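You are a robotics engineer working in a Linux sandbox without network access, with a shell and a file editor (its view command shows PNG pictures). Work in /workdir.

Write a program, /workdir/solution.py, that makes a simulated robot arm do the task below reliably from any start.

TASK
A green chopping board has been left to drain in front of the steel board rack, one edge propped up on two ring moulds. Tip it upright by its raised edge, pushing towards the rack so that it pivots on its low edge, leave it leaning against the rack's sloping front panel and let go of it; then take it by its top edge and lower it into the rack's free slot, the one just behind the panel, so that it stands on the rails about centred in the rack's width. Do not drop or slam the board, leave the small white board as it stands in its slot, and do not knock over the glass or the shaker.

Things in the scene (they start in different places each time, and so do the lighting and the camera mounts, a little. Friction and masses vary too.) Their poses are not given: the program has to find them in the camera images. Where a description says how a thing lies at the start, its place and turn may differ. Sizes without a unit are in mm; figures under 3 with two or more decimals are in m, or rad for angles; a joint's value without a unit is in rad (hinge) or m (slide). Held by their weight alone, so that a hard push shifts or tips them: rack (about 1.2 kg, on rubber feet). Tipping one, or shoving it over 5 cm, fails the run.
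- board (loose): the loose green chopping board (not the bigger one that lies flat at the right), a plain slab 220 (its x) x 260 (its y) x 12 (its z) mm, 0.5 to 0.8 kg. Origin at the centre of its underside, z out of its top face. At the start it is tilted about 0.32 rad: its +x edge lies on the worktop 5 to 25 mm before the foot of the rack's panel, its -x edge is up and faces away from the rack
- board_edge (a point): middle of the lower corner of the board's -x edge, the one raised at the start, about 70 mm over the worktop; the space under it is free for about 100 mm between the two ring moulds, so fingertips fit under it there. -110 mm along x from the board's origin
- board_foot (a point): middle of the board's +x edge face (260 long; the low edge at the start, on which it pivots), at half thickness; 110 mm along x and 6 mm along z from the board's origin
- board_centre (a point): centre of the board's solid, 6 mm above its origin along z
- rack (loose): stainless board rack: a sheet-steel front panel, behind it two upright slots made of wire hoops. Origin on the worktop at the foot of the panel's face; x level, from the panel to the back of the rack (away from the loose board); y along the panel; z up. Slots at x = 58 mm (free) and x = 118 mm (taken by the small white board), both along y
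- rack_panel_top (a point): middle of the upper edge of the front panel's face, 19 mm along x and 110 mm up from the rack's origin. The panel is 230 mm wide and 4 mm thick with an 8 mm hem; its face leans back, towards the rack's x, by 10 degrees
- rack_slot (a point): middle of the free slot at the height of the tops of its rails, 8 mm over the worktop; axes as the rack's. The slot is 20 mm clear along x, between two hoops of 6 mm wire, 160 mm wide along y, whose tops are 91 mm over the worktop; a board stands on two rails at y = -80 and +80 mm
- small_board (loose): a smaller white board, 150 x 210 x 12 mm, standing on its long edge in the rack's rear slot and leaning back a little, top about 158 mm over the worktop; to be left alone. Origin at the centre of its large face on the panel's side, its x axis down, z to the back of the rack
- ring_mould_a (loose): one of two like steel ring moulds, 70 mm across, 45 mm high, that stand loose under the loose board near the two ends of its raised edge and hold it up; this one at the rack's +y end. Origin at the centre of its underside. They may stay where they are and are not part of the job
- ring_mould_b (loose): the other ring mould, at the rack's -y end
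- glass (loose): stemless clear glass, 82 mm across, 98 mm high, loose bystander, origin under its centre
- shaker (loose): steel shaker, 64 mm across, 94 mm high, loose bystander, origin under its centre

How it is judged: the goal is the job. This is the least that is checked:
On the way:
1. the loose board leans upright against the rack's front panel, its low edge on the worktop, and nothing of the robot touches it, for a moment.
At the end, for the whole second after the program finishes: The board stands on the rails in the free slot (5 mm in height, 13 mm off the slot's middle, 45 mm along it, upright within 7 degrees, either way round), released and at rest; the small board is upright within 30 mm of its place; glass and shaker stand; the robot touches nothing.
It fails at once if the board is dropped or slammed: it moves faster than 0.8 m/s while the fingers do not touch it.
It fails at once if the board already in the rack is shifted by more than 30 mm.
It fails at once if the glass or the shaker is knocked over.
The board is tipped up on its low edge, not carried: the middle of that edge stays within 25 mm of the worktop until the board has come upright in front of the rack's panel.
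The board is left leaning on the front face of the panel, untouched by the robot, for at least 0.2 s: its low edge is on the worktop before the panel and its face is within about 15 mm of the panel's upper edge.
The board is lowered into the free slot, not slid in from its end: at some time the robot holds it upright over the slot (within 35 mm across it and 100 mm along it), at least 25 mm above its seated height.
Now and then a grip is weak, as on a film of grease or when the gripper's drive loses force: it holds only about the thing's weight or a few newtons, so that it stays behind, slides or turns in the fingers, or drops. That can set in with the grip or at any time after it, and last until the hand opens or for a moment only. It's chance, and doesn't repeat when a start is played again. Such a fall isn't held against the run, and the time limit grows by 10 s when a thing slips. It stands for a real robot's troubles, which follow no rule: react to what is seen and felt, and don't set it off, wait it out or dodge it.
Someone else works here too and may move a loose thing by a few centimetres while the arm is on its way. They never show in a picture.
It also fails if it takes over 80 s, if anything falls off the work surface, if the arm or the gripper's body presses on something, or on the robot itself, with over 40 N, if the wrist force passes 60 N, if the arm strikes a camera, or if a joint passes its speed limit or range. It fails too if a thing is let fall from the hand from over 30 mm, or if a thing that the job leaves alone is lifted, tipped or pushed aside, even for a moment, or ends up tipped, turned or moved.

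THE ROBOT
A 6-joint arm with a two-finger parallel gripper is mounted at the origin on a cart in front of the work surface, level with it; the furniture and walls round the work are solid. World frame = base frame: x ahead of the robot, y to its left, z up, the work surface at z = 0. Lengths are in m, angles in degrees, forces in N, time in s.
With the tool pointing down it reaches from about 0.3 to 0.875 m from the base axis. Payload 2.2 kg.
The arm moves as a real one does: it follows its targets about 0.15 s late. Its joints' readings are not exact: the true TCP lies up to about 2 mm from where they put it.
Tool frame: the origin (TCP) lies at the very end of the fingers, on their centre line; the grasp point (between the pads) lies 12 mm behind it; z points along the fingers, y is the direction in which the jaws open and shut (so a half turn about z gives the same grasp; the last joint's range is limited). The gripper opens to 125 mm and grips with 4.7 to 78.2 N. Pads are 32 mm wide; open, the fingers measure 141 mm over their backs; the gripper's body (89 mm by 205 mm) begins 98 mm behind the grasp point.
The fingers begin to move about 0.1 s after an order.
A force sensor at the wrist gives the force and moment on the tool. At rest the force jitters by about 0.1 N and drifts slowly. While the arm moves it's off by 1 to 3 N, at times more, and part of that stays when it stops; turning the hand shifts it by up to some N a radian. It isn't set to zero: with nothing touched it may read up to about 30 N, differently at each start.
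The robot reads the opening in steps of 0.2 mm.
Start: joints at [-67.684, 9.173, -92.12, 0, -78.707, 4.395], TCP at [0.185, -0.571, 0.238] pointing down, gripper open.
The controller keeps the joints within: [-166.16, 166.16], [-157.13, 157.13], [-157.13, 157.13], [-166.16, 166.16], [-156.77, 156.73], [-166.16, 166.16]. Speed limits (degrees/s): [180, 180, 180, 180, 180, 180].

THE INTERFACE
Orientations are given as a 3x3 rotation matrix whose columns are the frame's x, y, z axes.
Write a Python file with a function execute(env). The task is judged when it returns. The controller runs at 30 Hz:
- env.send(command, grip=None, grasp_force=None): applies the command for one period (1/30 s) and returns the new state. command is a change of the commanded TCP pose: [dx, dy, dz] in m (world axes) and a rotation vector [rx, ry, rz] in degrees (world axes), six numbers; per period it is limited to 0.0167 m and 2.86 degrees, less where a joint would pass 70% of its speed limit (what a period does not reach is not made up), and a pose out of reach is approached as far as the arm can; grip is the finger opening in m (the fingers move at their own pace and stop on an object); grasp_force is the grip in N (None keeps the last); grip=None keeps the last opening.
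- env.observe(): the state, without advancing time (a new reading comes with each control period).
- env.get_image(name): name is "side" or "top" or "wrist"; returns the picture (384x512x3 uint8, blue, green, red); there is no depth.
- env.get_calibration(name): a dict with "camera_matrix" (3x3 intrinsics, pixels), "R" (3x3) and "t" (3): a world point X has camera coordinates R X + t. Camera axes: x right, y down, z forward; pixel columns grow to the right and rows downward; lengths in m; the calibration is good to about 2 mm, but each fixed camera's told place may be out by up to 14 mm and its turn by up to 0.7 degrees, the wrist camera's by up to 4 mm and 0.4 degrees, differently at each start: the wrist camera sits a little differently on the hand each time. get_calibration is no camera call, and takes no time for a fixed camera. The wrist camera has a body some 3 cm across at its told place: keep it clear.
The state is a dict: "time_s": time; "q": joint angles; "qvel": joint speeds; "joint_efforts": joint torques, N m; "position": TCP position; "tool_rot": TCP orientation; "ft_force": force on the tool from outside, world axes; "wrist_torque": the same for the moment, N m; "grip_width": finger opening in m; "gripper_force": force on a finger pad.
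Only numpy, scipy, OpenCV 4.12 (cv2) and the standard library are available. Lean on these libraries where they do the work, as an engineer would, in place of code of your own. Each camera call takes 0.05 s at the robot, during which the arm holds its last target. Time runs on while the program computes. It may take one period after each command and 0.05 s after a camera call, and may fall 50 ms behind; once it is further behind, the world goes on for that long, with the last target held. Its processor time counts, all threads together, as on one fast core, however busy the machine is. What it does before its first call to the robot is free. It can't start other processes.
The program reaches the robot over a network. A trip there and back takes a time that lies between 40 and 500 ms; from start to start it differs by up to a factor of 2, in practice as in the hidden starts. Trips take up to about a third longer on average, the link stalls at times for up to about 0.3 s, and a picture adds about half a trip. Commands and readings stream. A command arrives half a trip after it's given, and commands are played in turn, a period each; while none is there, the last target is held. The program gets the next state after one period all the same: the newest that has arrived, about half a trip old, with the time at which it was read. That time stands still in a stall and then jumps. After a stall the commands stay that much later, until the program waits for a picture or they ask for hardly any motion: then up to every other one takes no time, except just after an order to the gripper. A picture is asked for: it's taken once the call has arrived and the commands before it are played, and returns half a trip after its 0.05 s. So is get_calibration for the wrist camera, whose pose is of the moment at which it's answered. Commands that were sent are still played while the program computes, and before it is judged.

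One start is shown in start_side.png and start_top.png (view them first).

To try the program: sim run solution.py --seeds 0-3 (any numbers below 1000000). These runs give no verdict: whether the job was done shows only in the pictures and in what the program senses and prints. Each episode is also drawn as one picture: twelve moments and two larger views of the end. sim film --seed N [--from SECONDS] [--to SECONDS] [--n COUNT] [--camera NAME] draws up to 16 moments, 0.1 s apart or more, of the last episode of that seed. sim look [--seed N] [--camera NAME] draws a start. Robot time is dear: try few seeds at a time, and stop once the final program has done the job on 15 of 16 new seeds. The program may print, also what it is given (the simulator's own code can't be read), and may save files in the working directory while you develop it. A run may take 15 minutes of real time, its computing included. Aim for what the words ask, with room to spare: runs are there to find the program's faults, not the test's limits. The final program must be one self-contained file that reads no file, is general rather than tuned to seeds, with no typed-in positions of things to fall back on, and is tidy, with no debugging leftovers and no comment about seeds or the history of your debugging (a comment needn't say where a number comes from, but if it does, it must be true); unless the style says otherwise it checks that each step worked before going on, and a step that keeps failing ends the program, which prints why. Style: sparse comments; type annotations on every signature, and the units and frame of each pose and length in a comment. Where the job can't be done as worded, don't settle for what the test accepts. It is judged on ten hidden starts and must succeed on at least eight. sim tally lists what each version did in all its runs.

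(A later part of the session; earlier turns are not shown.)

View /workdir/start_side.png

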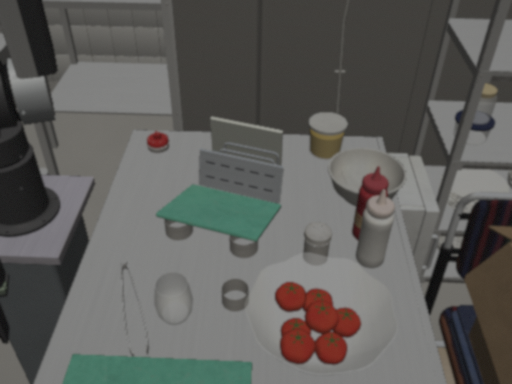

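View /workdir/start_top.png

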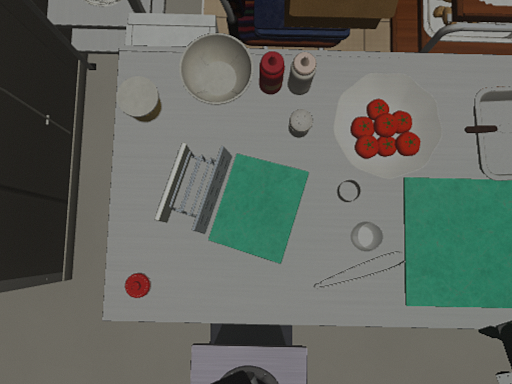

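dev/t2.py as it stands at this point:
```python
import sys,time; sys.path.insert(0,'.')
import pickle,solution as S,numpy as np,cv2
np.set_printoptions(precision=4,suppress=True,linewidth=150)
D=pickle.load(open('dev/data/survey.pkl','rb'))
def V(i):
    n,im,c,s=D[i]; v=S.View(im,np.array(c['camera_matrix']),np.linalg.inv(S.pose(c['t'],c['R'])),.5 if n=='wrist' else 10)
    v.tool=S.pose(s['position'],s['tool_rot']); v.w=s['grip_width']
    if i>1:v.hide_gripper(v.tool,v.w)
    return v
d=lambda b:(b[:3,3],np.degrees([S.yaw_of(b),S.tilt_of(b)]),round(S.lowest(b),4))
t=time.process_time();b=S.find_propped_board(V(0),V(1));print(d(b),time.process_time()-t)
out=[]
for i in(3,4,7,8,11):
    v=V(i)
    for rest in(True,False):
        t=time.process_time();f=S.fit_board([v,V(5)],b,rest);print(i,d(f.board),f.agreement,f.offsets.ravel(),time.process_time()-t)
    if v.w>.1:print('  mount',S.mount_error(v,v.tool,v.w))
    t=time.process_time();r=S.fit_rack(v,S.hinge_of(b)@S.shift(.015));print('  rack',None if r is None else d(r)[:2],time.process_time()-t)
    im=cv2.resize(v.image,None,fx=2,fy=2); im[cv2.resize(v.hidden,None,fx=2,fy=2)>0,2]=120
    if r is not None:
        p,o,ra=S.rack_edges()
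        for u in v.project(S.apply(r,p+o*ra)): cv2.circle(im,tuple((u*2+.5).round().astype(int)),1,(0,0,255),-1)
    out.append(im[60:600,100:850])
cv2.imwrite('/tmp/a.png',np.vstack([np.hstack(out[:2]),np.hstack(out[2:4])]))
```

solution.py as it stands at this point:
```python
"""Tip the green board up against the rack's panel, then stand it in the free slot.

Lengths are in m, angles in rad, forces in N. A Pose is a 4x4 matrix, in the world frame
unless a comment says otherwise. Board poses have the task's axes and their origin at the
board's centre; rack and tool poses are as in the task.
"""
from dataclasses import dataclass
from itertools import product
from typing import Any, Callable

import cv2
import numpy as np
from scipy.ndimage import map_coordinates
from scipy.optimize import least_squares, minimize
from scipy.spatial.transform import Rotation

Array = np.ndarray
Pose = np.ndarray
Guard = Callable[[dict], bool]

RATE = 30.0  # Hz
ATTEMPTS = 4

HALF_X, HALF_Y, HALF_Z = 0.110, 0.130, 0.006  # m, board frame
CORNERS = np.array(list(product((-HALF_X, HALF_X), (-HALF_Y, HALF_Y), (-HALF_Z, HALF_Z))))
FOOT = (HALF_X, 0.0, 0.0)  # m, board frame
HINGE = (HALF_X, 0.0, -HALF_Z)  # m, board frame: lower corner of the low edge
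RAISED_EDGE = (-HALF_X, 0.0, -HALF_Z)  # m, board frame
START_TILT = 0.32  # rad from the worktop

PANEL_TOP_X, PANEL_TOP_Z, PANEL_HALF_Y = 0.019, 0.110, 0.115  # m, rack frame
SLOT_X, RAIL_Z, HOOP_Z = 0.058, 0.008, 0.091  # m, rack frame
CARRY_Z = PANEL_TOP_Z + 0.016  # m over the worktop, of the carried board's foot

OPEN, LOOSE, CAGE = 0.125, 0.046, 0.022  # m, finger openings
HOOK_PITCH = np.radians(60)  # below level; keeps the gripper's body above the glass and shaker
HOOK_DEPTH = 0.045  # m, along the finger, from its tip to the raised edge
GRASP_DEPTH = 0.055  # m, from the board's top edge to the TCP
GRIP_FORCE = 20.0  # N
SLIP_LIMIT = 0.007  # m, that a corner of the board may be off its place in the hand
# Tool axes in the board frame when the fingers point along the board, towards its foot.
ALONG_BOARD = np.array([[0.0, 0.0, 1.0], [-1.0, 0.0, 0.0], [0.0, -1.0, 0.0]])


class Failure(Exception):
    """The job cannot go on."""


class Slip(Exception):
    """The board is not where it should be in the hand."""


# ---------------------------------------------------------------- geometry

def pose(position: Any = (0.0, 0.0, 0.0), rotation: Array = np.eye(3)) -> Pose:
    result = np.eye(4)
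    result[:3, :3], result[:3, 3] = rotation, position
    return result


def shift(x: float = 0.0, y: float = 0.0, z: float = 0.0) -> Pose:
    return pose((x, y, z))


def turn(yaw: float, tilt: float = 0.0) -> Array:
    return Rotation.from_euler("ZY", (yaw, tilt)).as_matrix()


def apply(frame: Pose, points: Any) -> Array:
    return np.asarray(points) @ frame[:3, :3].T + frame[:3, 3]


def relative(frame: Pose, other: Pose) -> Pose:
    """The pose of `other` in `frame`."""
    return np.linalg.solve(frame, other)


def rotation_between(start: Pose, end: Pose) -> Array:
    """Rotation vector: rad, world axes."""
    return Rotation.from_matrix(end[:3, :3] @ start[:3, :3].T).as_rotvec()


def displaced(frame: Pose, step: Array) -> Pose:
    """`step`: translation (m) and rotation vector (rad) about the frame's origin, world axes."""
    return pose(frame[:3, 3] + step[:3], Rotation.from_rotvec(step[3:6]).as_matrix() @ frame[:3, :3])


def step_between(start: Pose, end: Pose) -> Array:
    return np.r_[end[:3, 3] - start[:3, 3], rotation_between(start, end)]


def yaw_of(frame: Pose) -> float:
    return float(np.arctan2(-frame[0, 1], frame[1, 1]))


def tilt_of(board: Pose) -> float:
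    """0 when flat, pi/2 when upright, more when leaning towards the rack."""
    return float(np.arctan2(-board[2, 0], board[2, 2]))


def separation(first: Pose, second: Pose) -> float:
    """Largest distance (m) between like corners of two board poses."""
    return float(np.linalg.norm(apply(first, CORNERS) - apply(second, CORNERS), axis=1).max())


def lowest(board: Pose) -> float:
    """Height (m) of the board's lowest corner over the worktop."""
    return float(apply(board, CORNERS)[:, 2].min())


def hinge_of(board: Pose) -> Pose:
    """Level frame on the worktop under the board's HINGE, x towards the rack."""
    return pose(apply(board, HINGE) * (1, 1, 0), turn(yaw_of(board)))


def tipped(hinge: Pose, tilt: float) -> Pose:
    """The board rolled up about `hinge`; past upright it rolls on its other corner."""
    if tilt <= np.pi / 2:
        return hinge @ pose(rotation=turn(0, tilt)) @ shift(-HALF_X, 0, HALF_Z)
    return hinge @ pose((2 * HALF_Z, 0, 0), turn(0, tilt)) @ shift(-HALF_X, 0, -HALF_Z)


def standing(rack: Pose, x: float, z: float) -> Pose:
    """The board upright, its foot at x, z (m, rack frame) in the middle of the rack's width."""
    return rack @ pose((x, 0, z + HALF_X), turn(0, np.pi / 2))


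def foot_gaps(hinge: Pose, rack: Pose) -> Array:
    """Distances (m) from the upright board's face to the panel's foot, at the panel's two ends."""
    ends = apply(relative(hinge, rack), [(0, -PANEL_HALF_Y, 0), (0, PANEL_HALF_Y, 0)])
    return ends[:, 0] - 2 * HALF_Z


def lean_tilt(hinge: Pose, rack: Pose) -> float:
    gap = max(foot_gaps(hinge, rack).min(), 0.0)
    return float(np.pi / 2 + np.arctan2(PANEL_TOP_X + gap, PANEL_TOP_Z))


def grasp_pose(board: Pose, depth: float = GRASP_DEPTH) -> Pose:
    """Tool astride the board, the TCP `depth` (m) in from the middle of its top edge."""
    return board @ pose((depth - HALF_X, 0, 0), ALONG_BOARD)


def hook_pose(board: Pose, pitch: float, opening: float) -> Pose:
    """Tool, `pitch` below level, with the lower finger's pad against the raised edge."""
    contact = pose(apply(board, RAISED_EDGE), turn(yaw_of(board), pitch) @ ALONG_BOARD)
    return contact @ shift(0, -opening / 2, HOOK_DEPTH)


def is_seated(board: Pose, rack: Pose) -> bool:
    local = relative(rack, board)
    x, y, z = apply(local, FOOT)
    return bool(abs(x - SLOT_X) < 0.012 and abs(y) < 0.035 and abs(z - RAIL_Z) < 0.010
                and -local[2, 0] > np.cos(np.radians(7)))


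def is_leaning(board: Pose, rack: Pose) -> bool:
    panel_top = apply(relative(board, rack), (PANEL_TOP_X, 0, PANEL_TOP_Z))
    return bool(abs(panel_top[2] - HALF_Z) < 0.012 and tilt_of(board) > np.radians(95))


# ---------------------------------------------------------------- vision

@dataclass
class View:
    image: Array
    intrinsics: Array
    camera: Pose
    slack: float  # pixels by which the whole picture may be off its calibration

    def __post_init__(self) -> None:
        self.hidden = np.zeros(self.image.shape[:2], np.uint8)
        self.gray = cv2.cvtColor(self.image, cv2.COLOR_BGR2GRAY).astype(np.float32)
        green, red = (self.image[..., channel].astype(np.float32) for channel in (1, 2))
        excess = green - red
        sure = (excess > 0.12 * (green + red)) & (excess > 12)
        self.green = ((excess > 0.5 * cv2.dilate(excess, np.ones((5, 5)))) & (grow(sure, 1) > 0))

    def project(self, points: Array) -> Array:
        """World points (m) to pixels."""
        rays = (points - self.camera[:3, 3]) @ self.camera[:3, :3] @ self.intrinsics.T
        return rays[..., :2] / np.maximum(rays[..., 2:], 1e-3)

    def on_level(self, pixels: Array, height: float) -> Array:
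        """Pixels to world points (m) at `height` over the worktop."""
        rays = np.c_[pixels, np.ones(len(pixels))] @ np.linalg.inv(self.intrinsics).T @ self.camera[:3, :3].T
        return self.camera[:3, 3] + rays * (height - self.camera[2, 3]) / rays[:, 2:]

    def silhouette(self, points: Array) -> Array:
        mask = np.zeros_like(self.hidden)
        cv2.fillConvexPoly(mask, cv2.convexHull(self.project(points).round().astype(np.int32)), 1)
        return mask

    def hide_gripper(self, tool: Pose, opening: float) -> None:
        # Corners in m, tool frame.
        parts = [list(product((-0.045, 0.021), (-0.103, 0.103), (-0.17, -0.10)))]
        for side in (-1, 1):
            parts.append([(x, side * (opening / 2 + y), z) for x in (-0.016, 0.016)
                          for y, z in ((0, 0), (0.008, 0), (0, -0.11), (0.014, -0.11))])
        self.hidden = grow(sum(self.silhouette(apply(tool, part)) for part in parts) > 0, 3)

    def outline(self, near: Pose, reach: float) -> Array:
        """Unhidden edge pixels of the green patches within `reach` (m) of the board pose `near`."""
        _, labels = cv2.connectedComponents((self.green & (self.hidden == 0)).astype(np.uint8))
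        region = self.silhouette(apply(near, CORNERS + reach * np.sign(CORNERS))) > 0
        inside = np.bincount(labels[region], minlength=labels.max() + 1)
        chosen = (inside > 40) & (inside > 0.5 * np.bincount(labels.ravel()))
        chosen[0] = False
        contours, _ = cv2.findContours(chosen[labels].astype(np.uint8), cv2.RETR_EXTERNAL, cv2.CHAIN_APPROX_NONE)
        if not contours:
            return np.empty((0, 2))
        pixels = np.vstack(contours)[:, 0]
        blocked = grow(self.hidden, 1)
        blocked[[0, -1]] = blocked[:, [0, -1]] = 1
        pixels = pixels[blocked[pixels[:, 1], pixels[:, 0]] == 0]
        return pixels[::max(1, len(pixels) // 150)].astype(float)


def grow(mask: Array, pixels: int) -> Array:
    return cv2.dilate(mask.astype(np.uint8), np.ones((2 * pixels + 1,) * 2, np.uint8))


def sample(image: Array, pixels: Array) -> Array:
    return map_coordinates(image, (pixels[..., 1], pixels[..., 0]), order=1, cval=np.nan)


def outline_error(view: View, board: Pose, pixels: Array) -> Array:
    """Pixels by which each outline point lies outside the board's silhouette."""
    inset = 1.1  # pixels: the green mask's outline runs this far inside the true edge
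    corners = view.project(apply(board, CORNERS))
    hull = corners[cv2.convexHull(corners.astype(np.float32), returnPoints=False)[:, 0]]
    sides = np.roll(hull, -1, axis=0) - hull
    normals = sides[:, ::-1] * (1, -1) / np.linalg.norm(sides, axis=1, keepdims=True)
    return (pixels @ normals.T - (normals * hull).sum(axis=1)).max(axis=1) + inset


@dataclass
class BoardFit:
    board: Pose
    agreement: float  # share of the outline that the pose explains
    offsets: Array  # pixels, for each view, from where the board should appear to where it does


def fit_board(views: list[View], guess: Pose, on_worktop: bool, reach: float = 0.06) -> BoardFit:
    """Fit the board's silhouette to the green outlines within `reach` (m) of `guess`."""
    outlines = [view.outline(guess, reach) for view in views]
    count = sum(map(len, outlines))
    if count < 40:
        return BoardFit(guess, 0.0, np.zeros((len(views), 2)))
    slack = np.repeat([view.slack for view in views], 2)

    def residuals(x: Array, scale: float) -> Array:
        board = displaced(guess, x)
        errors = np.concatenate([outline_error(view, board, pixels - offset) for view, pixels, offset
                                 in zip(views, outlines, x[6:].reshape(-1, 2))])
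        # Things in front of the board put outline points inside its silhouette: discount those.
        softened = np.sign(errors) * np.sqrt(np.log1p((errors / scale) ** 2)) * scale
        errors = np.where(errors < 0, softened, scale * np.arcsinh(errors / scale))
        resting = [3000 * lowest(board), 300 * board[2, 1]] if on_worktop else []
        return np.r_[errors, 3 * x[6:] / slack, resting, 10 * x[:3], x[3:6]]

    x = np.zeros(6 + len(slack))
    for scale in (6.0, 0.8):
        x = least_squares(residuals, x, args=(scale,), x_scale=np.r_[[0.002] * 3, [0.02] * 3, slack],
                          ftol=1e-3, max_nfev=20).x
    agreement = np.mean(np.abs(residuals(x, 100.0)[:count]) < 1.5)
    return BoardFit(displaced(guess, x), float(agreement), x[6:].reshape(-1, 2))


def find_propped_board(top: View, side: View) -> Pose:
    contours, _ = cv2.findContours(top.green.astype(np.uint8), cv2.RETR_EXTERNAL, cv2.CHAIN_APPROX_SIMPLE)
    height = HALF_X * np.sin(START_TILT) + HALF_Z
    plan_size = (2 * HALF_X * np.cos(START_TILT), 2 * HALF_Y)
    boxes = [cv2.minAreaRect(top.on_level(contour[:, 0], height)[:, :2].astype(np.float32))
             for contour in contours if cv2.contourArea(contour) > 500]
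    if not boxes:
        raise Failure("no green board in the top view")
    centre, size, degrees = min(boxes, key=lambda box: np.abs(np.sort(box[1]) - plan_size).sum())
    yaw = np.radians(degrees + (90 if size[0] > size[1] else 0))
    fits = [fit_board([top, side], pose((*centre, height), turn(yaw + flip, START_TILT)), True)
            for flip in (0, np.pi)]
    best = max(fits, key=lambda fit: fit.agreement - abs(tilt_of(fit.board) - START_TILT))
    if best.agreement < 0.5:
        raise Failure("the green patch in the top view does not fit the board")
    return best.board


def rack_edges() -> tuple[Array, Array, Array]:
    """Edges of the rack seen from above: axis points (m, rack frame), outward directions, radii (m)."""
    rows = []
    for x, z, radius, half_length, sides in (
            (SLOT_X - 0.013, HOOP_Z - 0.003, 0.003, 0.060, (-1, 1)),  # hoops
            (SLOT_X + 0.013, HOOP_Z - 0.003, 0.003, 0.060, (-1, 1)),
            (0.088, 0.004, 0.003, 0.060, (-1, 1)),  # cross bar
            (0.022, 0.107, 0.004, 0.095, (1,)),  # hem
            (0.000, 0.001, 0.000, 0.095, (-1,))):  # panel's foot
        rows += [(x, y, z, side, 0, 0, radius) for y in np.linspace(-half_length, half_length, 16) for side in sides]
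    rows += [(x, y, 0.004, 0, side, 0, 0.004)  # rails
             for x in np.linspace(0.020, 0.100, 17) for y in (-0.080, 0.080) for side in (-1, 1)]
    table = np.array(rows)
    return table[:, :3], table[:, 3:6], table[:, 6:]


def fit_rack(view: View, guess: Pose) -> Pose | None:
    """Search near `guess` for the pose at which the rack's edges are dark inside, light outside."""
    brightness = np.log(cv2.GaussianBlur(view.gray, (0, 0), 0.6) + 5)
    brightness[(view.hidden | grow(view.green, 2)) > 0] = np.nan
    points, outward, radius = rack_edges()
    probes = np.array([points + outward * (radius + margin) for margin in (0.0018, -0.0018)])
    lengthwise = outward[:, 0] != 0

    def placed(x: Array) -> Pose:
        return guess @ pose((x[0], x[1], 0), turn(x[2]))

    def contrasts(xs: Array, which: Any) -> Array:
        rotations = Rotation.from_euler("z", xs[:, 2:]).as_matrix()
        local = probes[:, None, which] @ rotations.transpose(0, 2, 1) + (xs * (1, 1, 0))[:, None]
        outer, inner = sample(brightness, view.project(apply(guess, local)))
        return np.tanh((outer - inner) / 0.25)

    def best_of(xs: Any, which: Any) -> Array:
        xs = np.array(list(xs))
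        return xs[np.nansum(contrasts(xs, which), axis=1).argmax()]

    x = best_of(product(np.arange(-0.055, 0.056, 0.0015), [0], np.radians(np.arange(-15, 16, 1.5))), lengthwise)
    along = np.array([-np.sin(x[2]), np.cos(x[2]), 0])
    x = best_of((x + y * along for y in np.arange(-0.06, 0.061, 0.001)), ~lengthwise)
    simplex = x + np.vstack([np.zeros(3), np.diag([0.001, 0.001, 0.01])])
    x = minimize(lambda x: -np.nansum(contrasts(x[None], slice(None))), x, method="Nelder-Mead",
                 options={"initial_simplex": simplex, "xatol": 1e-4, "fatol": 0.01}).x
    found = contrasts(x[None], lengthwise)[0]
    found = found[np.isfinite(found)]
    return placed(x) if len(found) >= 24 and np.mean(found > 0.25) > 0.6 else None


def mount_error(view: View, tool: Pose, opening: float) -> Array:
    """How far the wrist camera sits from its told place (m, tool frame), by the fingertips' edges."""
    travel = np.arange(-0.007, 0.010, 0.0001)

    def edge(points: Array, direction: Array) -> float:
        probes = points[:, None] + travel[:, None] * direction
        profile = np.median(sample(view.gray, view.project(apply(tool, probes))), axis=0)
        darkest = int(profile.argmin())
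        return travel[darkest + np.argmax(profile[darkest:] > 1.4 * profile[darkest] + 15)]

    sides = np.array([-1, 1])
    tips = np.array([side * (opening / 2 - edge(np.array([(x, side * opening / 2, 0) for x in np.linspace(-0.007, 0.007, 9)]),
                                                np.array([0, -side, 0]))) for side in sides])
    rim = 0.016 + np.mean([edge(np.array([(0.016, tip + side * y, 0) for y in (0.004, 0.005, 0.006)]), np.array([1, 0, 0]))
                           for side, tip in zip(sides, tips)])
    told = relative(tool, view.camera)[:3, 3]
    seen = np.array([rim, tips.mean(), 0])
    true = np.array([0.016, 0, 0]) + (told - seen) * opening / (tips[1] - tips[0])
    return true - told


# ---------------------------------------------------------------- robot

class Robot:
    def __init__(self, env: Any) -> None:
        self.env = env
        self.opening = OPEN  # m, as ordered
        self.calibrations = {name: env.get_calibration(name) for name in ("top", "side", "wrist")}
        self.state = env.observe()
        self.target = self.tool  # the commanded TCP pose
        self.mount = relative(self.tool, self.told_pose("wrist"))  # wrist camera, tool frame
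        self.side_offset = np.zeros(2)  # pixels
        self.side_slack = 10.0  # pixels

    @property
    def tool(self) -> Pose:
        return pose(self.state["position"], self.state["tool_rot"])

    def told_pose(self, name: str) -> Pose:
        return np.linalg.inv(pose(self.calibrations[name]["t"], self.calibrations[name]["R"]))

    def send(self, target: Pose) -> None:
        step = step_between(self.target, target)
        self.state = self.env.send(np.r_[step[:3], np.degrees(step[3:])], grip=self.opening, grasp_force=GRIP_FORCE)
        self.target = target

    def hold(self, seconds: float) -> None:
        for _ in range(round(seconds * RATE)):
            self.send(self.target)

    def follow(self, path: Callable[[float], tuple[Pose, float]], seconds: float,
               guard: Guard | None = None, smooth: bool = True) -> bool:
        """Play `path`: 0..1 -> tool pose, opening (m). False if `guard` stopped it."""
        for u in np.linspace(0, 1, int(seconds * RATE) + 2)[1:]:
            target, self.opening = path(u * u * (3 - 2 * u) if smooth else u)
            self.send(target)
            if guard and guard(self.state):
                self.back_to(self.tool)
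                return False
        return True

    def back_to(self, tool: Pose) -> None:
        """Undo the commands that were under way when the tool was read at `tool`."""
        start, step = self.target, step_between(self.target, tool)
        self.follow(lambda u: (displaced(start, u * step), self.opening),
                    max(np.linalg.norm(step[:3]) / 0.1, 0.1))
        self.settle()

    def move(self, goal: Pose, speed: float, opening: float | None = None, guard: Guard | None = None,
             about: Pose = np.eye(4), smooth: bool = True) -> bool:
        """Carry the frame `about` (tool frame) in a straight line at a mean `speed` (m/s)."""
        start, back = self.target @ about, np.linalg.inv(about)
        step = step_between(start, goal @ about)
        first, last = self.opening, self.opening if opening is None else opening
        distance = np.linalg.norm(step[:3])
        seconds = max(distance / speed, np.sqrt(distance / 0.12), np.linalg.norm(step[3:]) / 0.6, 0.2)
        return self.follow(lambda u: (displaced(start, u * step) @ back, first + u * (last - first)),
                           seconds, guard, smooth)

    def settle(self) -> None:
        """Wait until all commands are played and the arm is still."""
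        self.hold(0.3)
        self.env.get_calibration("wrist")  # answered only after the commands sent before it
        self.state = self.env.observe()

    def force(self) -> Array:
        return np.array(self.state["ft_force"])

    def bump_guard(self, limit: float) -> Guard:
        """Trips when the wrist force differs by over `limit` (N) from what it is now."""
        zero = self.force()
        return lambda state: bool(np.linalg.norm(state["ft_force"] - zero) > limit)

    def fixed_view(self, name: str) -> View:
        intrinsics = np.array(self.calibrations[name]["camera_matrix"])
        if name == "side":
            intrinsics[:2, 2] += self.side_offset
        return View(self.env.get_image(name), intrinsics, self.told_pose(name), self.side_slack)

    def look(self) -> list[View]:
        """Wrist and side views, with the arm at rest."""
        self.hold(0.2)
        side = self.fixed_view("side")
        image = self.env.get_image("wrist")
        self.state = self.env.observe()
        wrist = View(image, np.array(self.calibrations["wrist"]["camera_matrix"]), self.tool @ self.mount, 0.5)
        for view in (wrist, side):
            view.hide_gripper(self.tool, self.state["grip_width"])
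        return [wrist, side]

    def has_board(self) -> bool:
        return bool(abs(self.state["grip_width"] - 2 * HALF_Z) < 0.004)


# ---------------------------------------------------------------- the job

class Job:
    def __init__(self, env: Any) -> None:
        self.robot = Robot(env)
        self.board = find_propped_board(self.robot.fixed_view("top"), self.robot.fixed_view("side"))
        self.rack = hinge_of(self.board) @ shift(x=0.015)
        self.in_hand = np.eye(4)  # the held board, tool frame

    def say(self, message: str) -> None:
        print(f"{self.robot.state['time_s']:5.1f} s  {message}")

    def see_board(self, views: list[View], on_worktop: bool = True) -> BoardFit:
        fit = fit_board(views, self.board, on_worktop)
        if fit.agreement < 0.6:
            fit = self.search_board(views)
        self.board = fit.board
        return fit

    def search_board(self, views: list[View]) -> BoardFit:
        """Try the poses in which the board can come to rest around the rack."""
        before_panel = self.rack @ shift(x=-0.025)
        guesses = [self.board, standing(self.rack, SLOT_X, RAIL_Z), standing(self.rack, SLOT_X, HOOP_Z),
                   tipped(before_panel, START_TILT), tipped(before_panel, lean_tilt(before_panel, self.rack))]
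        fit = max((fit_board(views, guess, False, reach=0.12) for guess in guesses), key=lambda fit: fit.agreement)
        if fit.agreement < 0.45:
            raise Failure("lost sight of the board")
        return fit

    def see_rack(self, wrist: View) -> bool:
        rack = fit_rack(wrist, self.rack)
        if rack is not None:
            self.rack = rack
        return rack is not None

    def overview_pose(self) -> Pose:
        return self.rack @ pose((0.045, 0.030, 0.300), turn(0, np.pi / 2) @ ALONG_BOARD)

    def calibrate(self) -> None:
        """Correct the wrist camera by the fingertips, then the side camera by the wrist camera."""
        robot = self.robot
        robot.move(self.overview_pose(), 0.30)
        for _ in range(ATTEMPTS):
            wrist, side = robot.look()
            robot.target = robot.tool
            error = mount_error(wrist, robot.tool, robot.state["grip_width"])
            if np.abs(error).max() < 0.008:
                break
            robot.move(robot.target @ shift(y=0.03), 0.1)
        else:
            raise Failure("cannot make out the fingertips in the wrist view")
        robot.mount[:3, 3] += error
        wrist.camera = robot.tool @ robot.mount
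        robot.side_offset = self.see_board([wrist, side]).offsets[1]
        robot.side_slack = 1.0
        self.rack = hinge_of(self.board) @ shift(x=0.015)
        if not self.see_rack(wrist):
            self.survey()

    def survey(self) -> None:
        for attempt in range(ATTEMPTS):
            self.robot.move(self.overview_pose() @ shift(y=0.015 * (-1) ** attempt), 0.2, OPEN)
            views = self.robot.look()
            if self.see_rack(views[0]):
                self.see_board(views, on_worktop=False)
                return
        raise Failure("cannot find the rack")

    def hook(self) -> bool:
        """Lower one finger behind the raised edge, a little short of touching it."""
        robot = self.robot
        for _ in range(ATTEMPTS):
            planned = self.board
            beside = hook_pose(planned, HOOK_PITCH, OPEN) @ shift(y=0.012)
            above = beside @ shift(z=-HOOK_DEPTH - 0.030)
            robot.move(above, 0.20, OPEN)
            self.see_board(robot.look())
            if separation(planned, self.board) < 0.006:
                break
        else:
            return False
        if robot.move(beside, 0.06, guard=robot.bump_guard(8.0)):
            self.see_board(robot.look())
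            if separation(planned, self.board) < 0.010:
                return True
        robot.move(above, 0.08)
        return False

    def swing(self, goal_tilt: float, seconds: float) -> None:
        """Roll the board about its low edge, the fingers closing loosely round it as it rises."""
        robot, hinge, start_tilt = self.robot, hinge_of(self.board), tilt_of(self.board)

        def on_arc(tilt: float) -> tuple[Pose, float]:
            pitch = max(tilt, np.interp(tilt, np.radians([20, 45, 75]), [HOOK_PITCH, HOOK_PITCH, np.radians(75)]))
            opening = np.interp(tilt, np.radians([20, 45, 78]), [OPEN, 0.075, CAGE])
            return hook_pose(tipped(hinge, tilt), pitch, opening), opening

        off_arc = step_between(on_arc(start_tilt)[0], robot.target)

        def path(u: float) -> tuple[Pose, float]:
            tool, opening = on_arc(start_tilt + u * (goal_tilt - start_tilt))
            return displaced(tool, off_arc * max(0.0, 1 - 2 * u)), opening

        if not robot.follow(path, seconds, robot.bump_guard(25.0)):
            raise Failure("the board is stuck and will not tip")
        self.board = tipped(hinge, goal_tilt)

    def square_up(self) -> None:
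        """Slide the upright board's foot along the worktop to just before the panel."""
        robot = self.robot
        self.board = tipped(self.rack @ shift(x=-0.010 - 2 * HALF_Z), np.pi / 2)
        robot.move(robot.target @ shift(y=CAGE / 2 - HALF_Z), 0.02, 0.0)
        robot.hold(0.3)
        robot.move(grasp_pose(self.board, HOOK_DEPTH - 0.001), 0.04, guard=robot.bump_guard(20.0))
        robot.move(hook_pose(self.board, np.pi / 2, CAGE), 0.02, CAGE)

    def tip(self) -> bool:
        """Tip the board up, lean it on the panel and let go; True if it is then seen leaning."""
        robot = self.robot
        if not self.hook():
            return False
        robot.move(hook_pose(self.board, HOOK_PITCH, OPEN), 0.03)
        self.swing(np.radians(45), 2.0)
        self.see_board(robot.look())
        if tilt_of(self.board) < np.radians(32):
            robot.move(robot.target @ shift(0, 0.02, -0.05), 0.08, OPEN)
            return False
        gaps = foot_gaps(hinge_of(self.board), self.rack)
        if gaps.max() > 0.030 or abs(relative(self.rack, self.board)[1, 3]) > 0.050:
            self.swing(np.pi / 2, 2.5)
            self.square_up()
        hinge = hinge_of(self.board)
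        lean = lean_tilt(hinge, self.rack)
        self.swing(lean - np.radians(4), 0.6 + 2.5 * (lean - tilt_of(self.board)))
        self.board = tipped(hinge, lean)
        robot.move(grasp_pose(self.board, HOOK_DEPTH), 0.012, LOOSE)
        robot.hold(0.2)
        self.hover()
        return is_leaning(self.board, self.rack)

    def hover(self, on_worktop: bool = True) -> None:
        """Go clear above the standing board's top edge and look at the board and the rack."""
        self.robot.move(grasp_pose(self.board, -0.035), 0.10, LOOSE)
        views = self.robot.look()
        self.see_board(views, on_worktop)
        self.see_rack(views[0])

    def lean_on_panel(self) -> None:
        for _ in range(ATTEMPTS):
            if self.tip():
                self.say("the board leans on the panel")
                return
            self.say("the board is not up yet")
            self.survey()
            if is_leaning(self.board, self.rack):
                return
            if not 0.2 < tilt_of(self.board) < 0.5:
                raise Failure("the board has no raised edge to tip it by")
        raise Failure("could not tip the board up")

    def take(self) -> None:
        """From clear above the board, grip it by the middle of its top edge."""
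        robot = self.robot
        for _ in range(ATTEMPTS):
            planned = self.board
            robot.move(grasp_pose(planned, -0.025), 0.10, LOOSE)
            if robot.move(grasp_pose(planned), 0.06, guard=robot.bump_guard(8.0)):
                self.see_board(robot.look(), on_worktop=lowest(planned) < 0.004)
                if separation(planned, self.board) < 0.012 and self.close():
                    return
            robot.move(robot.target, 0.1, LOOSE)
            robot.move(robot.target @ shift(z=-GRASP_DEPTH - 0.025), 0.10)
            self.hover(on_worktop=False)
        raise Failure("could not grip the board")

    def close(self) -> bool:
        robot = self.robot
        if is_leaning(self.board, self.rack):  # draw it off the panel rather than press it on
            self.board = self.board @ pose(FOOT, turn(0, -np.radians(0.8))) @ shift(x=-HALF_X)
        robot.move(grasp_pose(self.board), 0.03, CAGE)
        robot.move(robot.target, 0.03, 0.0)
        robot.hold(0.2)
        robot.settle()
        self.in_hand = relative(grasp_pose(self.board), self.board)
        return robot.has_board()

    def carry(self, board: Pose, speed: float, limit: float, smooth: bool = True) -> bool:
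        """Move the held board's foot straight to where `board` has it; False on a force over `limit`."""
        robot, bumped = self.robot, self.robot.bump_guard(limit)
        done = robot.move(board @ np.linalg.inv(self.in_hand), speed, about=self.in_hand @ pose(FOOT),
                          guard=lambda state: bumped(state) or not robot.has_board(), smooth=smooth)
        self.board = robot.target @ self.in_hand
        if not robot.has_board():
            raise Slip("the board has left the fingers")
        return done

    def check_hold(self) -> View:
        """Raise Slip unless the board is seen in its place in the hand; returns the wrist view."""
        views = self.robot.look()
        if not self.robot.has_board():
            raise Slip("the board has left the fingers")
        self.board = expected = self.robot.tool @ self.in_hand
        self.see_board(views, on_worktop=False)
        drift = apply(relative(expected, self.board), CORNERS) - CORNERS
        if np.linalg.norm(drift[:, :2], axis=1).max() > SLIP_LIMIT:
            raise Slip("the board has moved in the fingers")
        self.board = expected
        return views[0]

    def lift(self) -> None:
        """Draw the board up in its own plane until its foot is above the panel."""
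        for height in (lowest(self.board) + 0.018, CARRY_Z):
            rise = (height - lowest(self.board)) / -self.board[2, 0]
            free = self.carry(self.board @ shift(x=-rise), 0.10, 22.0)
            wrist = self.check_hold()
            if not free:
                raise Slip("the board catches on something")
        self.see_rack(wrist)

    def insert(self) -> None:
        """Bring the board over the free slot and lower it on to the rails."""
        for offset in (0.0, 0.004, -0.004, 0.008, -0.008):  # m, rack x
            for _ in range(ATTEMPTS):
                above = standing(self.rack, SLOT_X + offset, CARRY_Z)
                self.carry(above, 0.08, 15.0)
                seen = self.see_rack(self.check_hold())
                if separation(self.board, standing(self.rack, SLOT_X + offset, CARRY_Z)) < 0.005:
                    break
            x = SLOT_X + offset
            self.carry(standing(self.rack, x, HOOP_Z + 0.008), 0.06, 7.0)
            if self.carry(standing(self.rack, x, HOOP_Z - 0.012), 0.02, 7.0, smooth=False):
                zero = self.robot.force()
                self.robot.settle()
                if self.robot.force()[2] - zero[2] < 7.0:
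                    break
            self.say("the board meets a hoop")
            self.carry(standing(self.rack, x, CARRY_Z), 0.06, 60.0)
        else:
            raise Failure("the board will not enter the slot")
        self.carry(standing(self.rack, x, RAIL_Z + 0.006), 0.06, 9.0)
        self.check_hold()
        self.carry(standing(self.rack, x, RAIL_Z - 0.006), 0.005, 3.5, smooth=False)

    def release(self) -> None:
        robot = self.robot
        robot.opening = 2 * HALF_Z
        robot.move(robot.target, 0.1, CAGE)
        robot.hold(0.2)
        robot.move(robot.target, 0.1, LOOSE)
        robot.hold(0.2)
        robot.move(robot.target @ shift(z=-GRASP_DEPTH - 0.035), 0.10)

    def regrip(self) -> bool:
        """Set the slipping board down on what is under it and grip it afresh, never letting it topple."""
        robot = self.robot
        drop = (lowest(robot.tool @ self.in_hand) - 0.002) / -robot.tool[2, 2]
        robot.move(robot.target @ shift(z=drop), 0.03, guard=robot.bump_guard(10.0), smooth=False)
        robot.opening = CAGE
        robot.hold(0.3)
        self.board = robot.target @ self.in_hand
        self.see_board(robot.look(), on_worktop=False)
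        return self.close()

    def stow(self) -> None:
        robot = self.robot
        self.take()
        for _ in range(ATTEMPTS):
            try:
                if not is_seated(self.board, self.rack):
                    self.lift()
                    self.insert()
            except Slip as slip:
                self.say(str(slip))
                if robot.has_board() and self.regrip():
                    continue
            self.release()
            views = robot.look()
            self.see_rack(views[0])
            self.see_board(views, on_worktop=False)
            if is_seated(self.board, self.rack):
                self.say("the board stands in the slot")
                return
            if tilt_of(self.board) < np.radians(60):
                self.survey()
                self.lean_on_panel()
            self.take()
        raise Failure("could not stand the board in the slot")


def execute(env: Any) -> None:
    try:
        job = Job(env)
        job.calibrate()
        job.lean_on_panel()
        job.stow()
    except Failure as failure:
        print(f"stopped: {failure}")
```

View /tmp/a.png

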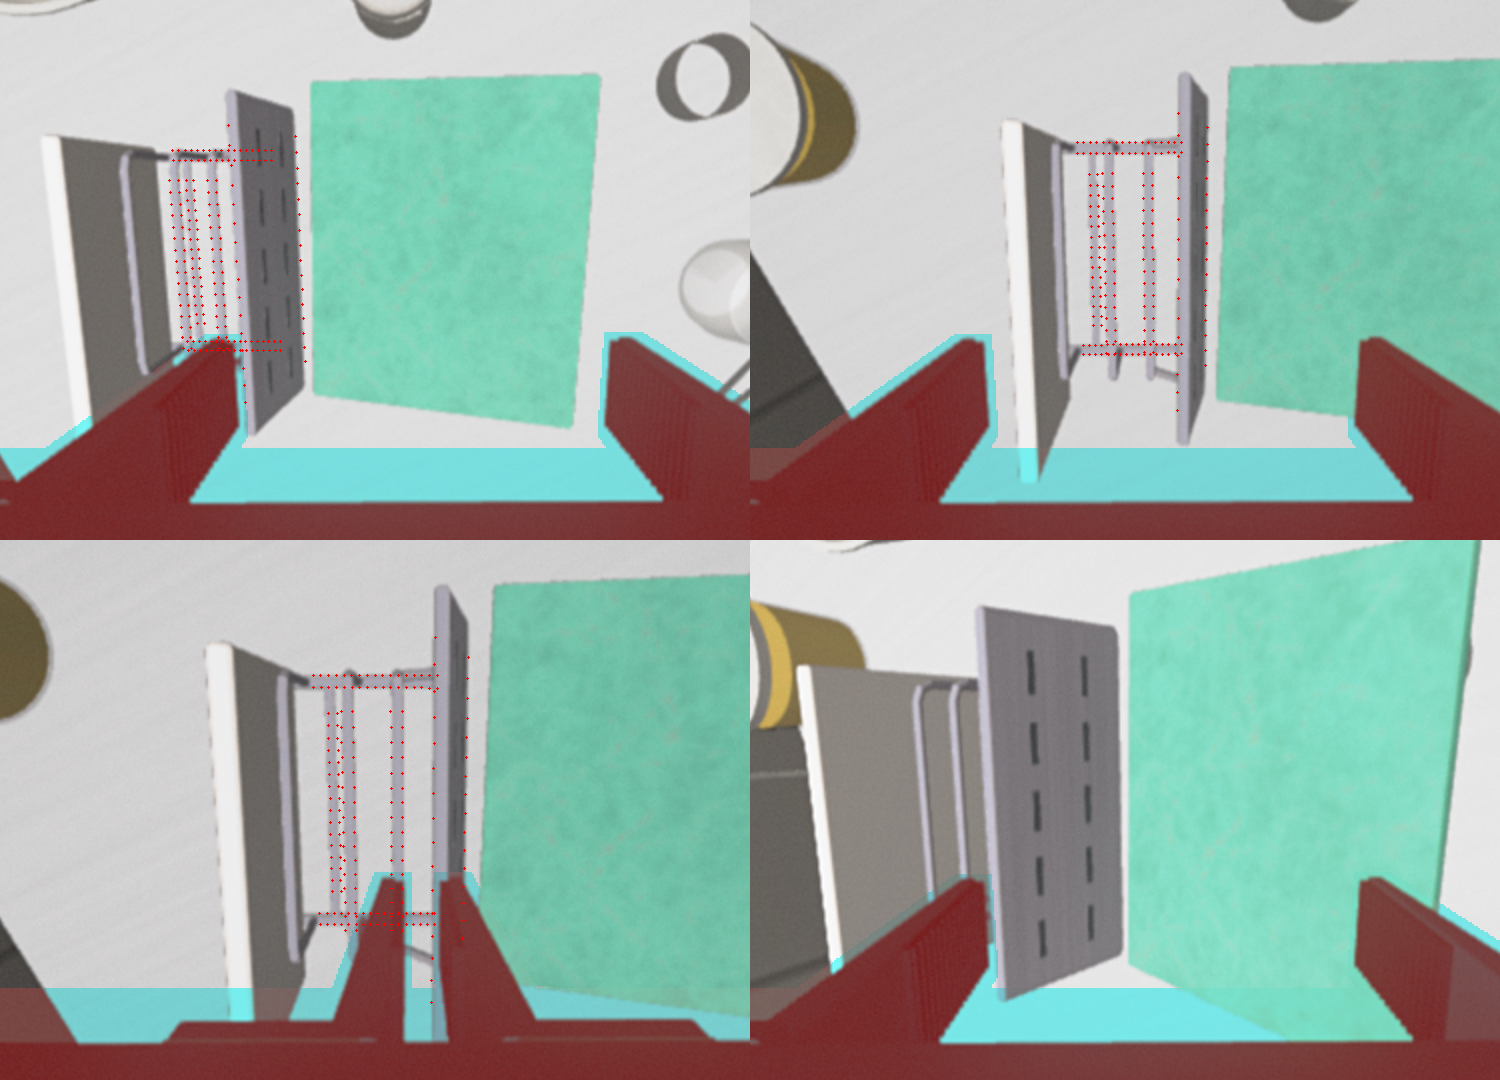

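```bash
cd /workdir; python3 - <<'E'
s=open('solution.py').read()
s=s.replace("(-0.045, 0.021), (-0.103, 0.103), (-0.17, -0.10)","(-0.045, 0.019), (-0.103, 0.103), (-0.17, -0.107)").replace("(0.014, -0.11)","(0.018, -0.11)")
s=s.replace("""        gaps = foot_gaps(hinge_of(self.board), self.rack)
        if gaps.max() > 0.030 or abs(relative(self.rack, self.board)[1, 3]) > 0.050:
            self.swing(np.pi / 2, 2.5)
            self.square_up()
""","""        self.swing(np.radians(85), 2.0)
        views = robot.look()
        self.see_board(views)
        self.see_rack(views[0])
        gaps = foot_gaps(hinge_of(self.board), self.rack)
        if gaps.max() > 0.030 or abs(relative(self.rack, self.board)[1, 3]) > 0.050:
            self.square_up()
""")
open('solution.py','w').write(s)
E
cat > dev/wrap.py <<'E'
import sys,pickle,time,numpy as np,types,os,traceback
S=types.ModuleType('S'); sys.modules['S']=S
exec(compile(open('/workdir/solution.py').read(),'solution.py','exec'),S.__dict__)
np.set_printoptions(precision=1,suppress=True,linewidth=170)
def hook(env): pass
def execute(env):
    L={'looks':[],'trace':[]}; J=[None]; ph=['']
    def d(b,rack):
        l=S.relative(rack,b); return f"foot{S.apply(l,S.FOOT)*1e3} yaw {np.degrees(S.yaw_of(l)):.1f} tilt {np.degrees(S.tilt_of(l)):.1f} roll {np.degrees(l[2,1]):.1f}"
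    def wrap(cls,n,f):
        o=getattr(cls,n); setattr(cls,n,lambda self,*a,**k:f(o,self,*a,**k))
    def sb(o,self,views,*a,**k):
        g=self.board; r=o(self,views,*a,**k); L['looks'][-1]['board']=r.board; L['looks'][-1]['guess']=g
        print(f"{self.robot.state['time_s']:5.1f} #{len(L['looks'])-1} {sys._getframe(2).f_code.co_name:10s}",d(r.board,self.rack),f"sep {S.separation(g,r.board)*1e3:.1f} agr {r.agreement:.2f} F{self.robot.force()} w {self.robot.state['grip_width']*1e3:.1f}"); return r
    def sr(o,self,v):
        g=self.rack; r=o(self,v); l=S.relative(g,self.rack); L['looks'][-1]['rack']=self.rack; L['looks'][-1]['rguess']=g
        print(f"         rack {r} d{l[:2,3]*1e3} {np.degrees(S.yaw_of(l)):.1f}  at {self.rack[:2,3]*1e3} {np.degrees(S.yaw_of(self.rack)):.1f}"); return r
    def lk(o,self):
        r=o(self); L['looks'].append(dict(v=[(v.image,v.intrinsics,v.camera,v.slack) for v in r],tool=self.tool,w=self.state['grip_width'],t=self.state['time_s'])); return r
    def sd(o,self,t):
        o(self,t); s=self.state; L['trace'].append(np.r_[s['time_s'],s['position'],t[:3,3],s['ft_force'],s['grip_width'],s['gripper_force'],s['wrist_torque']]); tick(self,J[0])
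    def cal(o,self):
        J[0]=self; m=self.robot.mount.copy(); o(self); print('mount',(self.robot.mount-m)[:3,3]*1e3,'side',self.robot.side_offset)
    def fo(o,self,*a,**k):
        r=o(self,*a,**k)
        if not r: print(f"{self.state['time_s']:5.1f} guard tripped; z {self.tool[2,3]*1e3:.1f}", 'foot z %.1f'%(S.lowest(self.tool@J[0].in_hand)*1e3),self.force())
        return r
    wrap(S.Job,'see_board',sb);wrap(S.Job,'see_rack',sr);wrap(S.Robot,'look',lk);wrap(S.Robot,'send',sd);wrap(S.Job,'calibrate',cal);wrap(S.Robot,'follow',fo)
    try: S.execute(env)
    except Exception: print(traceback.format_exc())
    name='%08x'%(int(L['looks'][0]['v'][0][0].astype(np.int64).sum())&0xffffffff); print('log',name)
    pickle.dump(L,open(f'/workdir/dev/data/{name}.pkl','wb'))
def tick(robot,job): pass
E
cat > dev/show.py <<'E'
import sys; sys.path.insert(0,'/workdir')
import pickle,solution as S,numpy as np,cv2
def views(l):
    vs=[S.View(*v) for v in l['v']]
    for v in vs:v.hide_gripper(l['tool'],l['w'])
    return vs
if __name__=='__main__':
  L=pickle.load(open(f'/workdir/dev/data/{sys.argv[1]}.pkl','rb'));out=[]
  for i in (map(int,sys.argv[2:]) if sys.argv[2:] else range(len(L['looks']))):
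    l=L['looks'][i];ims=[]
    for v in views(l):
        im=v.image.copy()
        if 'board' in l:
            cv2.polylines(im,[(cv2.convexHull(v.project(S.apply(l['board'],S.CORNERS)).astype(np.float32))*8).astype(np.int32)],True,(255,0,0),1,cv2.LINE_AA,3)
        if 'rack' in l and not ims:
            p,o,ra=S.rack_edges()
            for u in v.project(S.apply(l['rack'],p+o*ra)): cv2.circle(im,tuple(u.round().astype(int)),0,(0,0,255),-1)
        ims.append(im)
    im=np.hstack([ims[0][:290,110:420],ims[1][:290,140:340]]);cv2.putText(im,f"{i} {l['t']:.1f}",(5,280),0,.6,(0,255,255),2);out.append(im)
  while len(out)%3:out.append(out[0]*0)
  cv2.imwrite('/tmp/a.png',np.vstack([np.hstack(out[i:i+3]) for i in range(0,len(out),3)]))
E
sim run dev/wrap.py --seeds 4
```

```text
seed 4: ran (38.06 s, 0.72 s of it while the program computed)
  peaks (forces smoothed over 0.04 s; joint_speed as a share of its limit): {'wrist_N': 8.15, 'joint_speed': 0.34}
  printed:
      3.8 #0 calibrate  foot[-24.7  -9.8   5.7] yaw 0.3 tilt 17.7 roll -0.2 sep 15.9 agr 1.00 F[-6.4 -2.1 -2.6] w 125.1
             rack True d[-0.9  7.5] 1.6  at [597.7  78.2] 65.3
    mount [-0.5  0.6  1. ] side [-3.1  0.8]
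      6.2 #1 hook       foot[-11.   -4.2   4.4] yaw -1.3 tilt 18.3 roll -0.0 sep 4.0 agr 1.00 F[-6.4 -2.4 -4.4] w 124.9
      8.0 #2 hook       foot[-10.7  -5.1   4. ] yaw -1.4 tilt 18.1 roll 0.0 sep 1.1 agr 1.00 F[-6.5 -2.5 -4.7] w 124.9
     11.1 #3 tip        foot[-9.4 -3.7  3.4] yaw -1.8 tilt 45.7 roll -0.0 sep 3.4 agr 1.00 F[-6.7 -3.6 -6.8] w 75.1
     13.8 #4 tip        foot[-9.2 -6.6  0.4] yaw -1.5 tilt 85.6 roll 0.1 sep 3.7 agr 1.00 F[-6.6 -2.5 -3. ] w 22.1
             rack True d[-0.8 -0.8] 0.4  at [598.1  77.1] 65.7
     17.3 #5 hover      foot[-6.8 -5.1  0.9] yaw -1.7 tilt 99.7 roll 0.0 sep 2.1 agr 1.00 F[-6.3 -1.7 -1.8] w 46.1
             rack True d[0.9 1.3] -0.7  at [597.3  78.5] 65.0
     17.3 s  the board leans on the panel
     19.6 #6 take       foot[-7.7 -6.9  0.7] yaw -0.8 tilt 99.7 roll 0.1 sep 0.8 agr 1.00 F[-6.1 -1.6 -1.9] w 46.1
     21.7 #7 check_hold foot[-6.3 -6.8 16.9] yaw -0.5 tilt 99.4 roll 0.1 sep 2.8 agr 1.00 F[-6.9 -3.1 -9.2] w 12.0
     23.4 #8 check_hold foot[ 12.4  -7.2 125.3] yaw -0.8 tilt 99.1 roll 0.3 sep 2.4 agr 1.00 F[-6.3 -2.  -8.6] w 12.0
             rack True d[-0.4 -0.3] 0.2  at [597.4  78. ] 65.2
     24.7 #9 check_hold foot[ 57.7  -0.1 124. ] yaw 0.1 tilt 90.3 roll 0.2 sep 2.3 agr 1.00 F[-6.1 -1.9 -9.2] w 12.0
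             rack True d[40.1 -0.2] -0.4  at [614.4 114.3] 64.8
     25.9 #10 check_hold foot[ 57.8   0.2 124.1] yaw 0.1 tilt 90.2 roll 0.3 sep 2.6 agr 1.00 F[-6.3 -2.3 -9.1] w 12.0
             rack True d[19.  -0.3] 0.0  at [622.7 131.4] 64.9
     27.0 #11 check_hold foot[ 53.3   0.2 123.4] yaw 0.3 tilt 91.1 roll 0.3 sep 4.3 agr 1.00 F[-6.7 -5.1 -9.3] w 12.0
             rack True d[-31.8  -0.3] 0.5  at [609.5 102.4] 65.4
     28.2 #12 check_hold foot[ 59.7  -0.1 124.3] yaw 0.1 tilt 89.9 roll 0.3 sep 2.5 agr 1.00 F[-6.3 -2.1 -9.1] w 12.0
             rack True d[-27.6   0.4] 0.6  at [597.7  77.5] 66.0
     32.1 #13 check_hold foot[61.   1.2 12.5] yaw 0.1 tilt 89.4 roll 0.4 sep 3.8 agr 0.79 F[-6.3 -2.3 -9.2] w 12.0
     34.2 guard tripped; z 173.2 foot z 8.1 [-7.3 -3.   2.1]
             rack True d[1.4 0.6] -1.0  at [597.7  79.1] 65.0
     36.6 #14 stow       foot[58.4  1.6  6.6] yaw 1.1 tilt 89.7 roll 0.3 sep 3.3 agr 0.79 F[-6.4 -2.1 -2.6] w 46.1
     36.6 s  the board stands in the slot
    log 04cf460e
seed 4 drawn, picture: /workdir/pics/film_2_4.png
1 run
```

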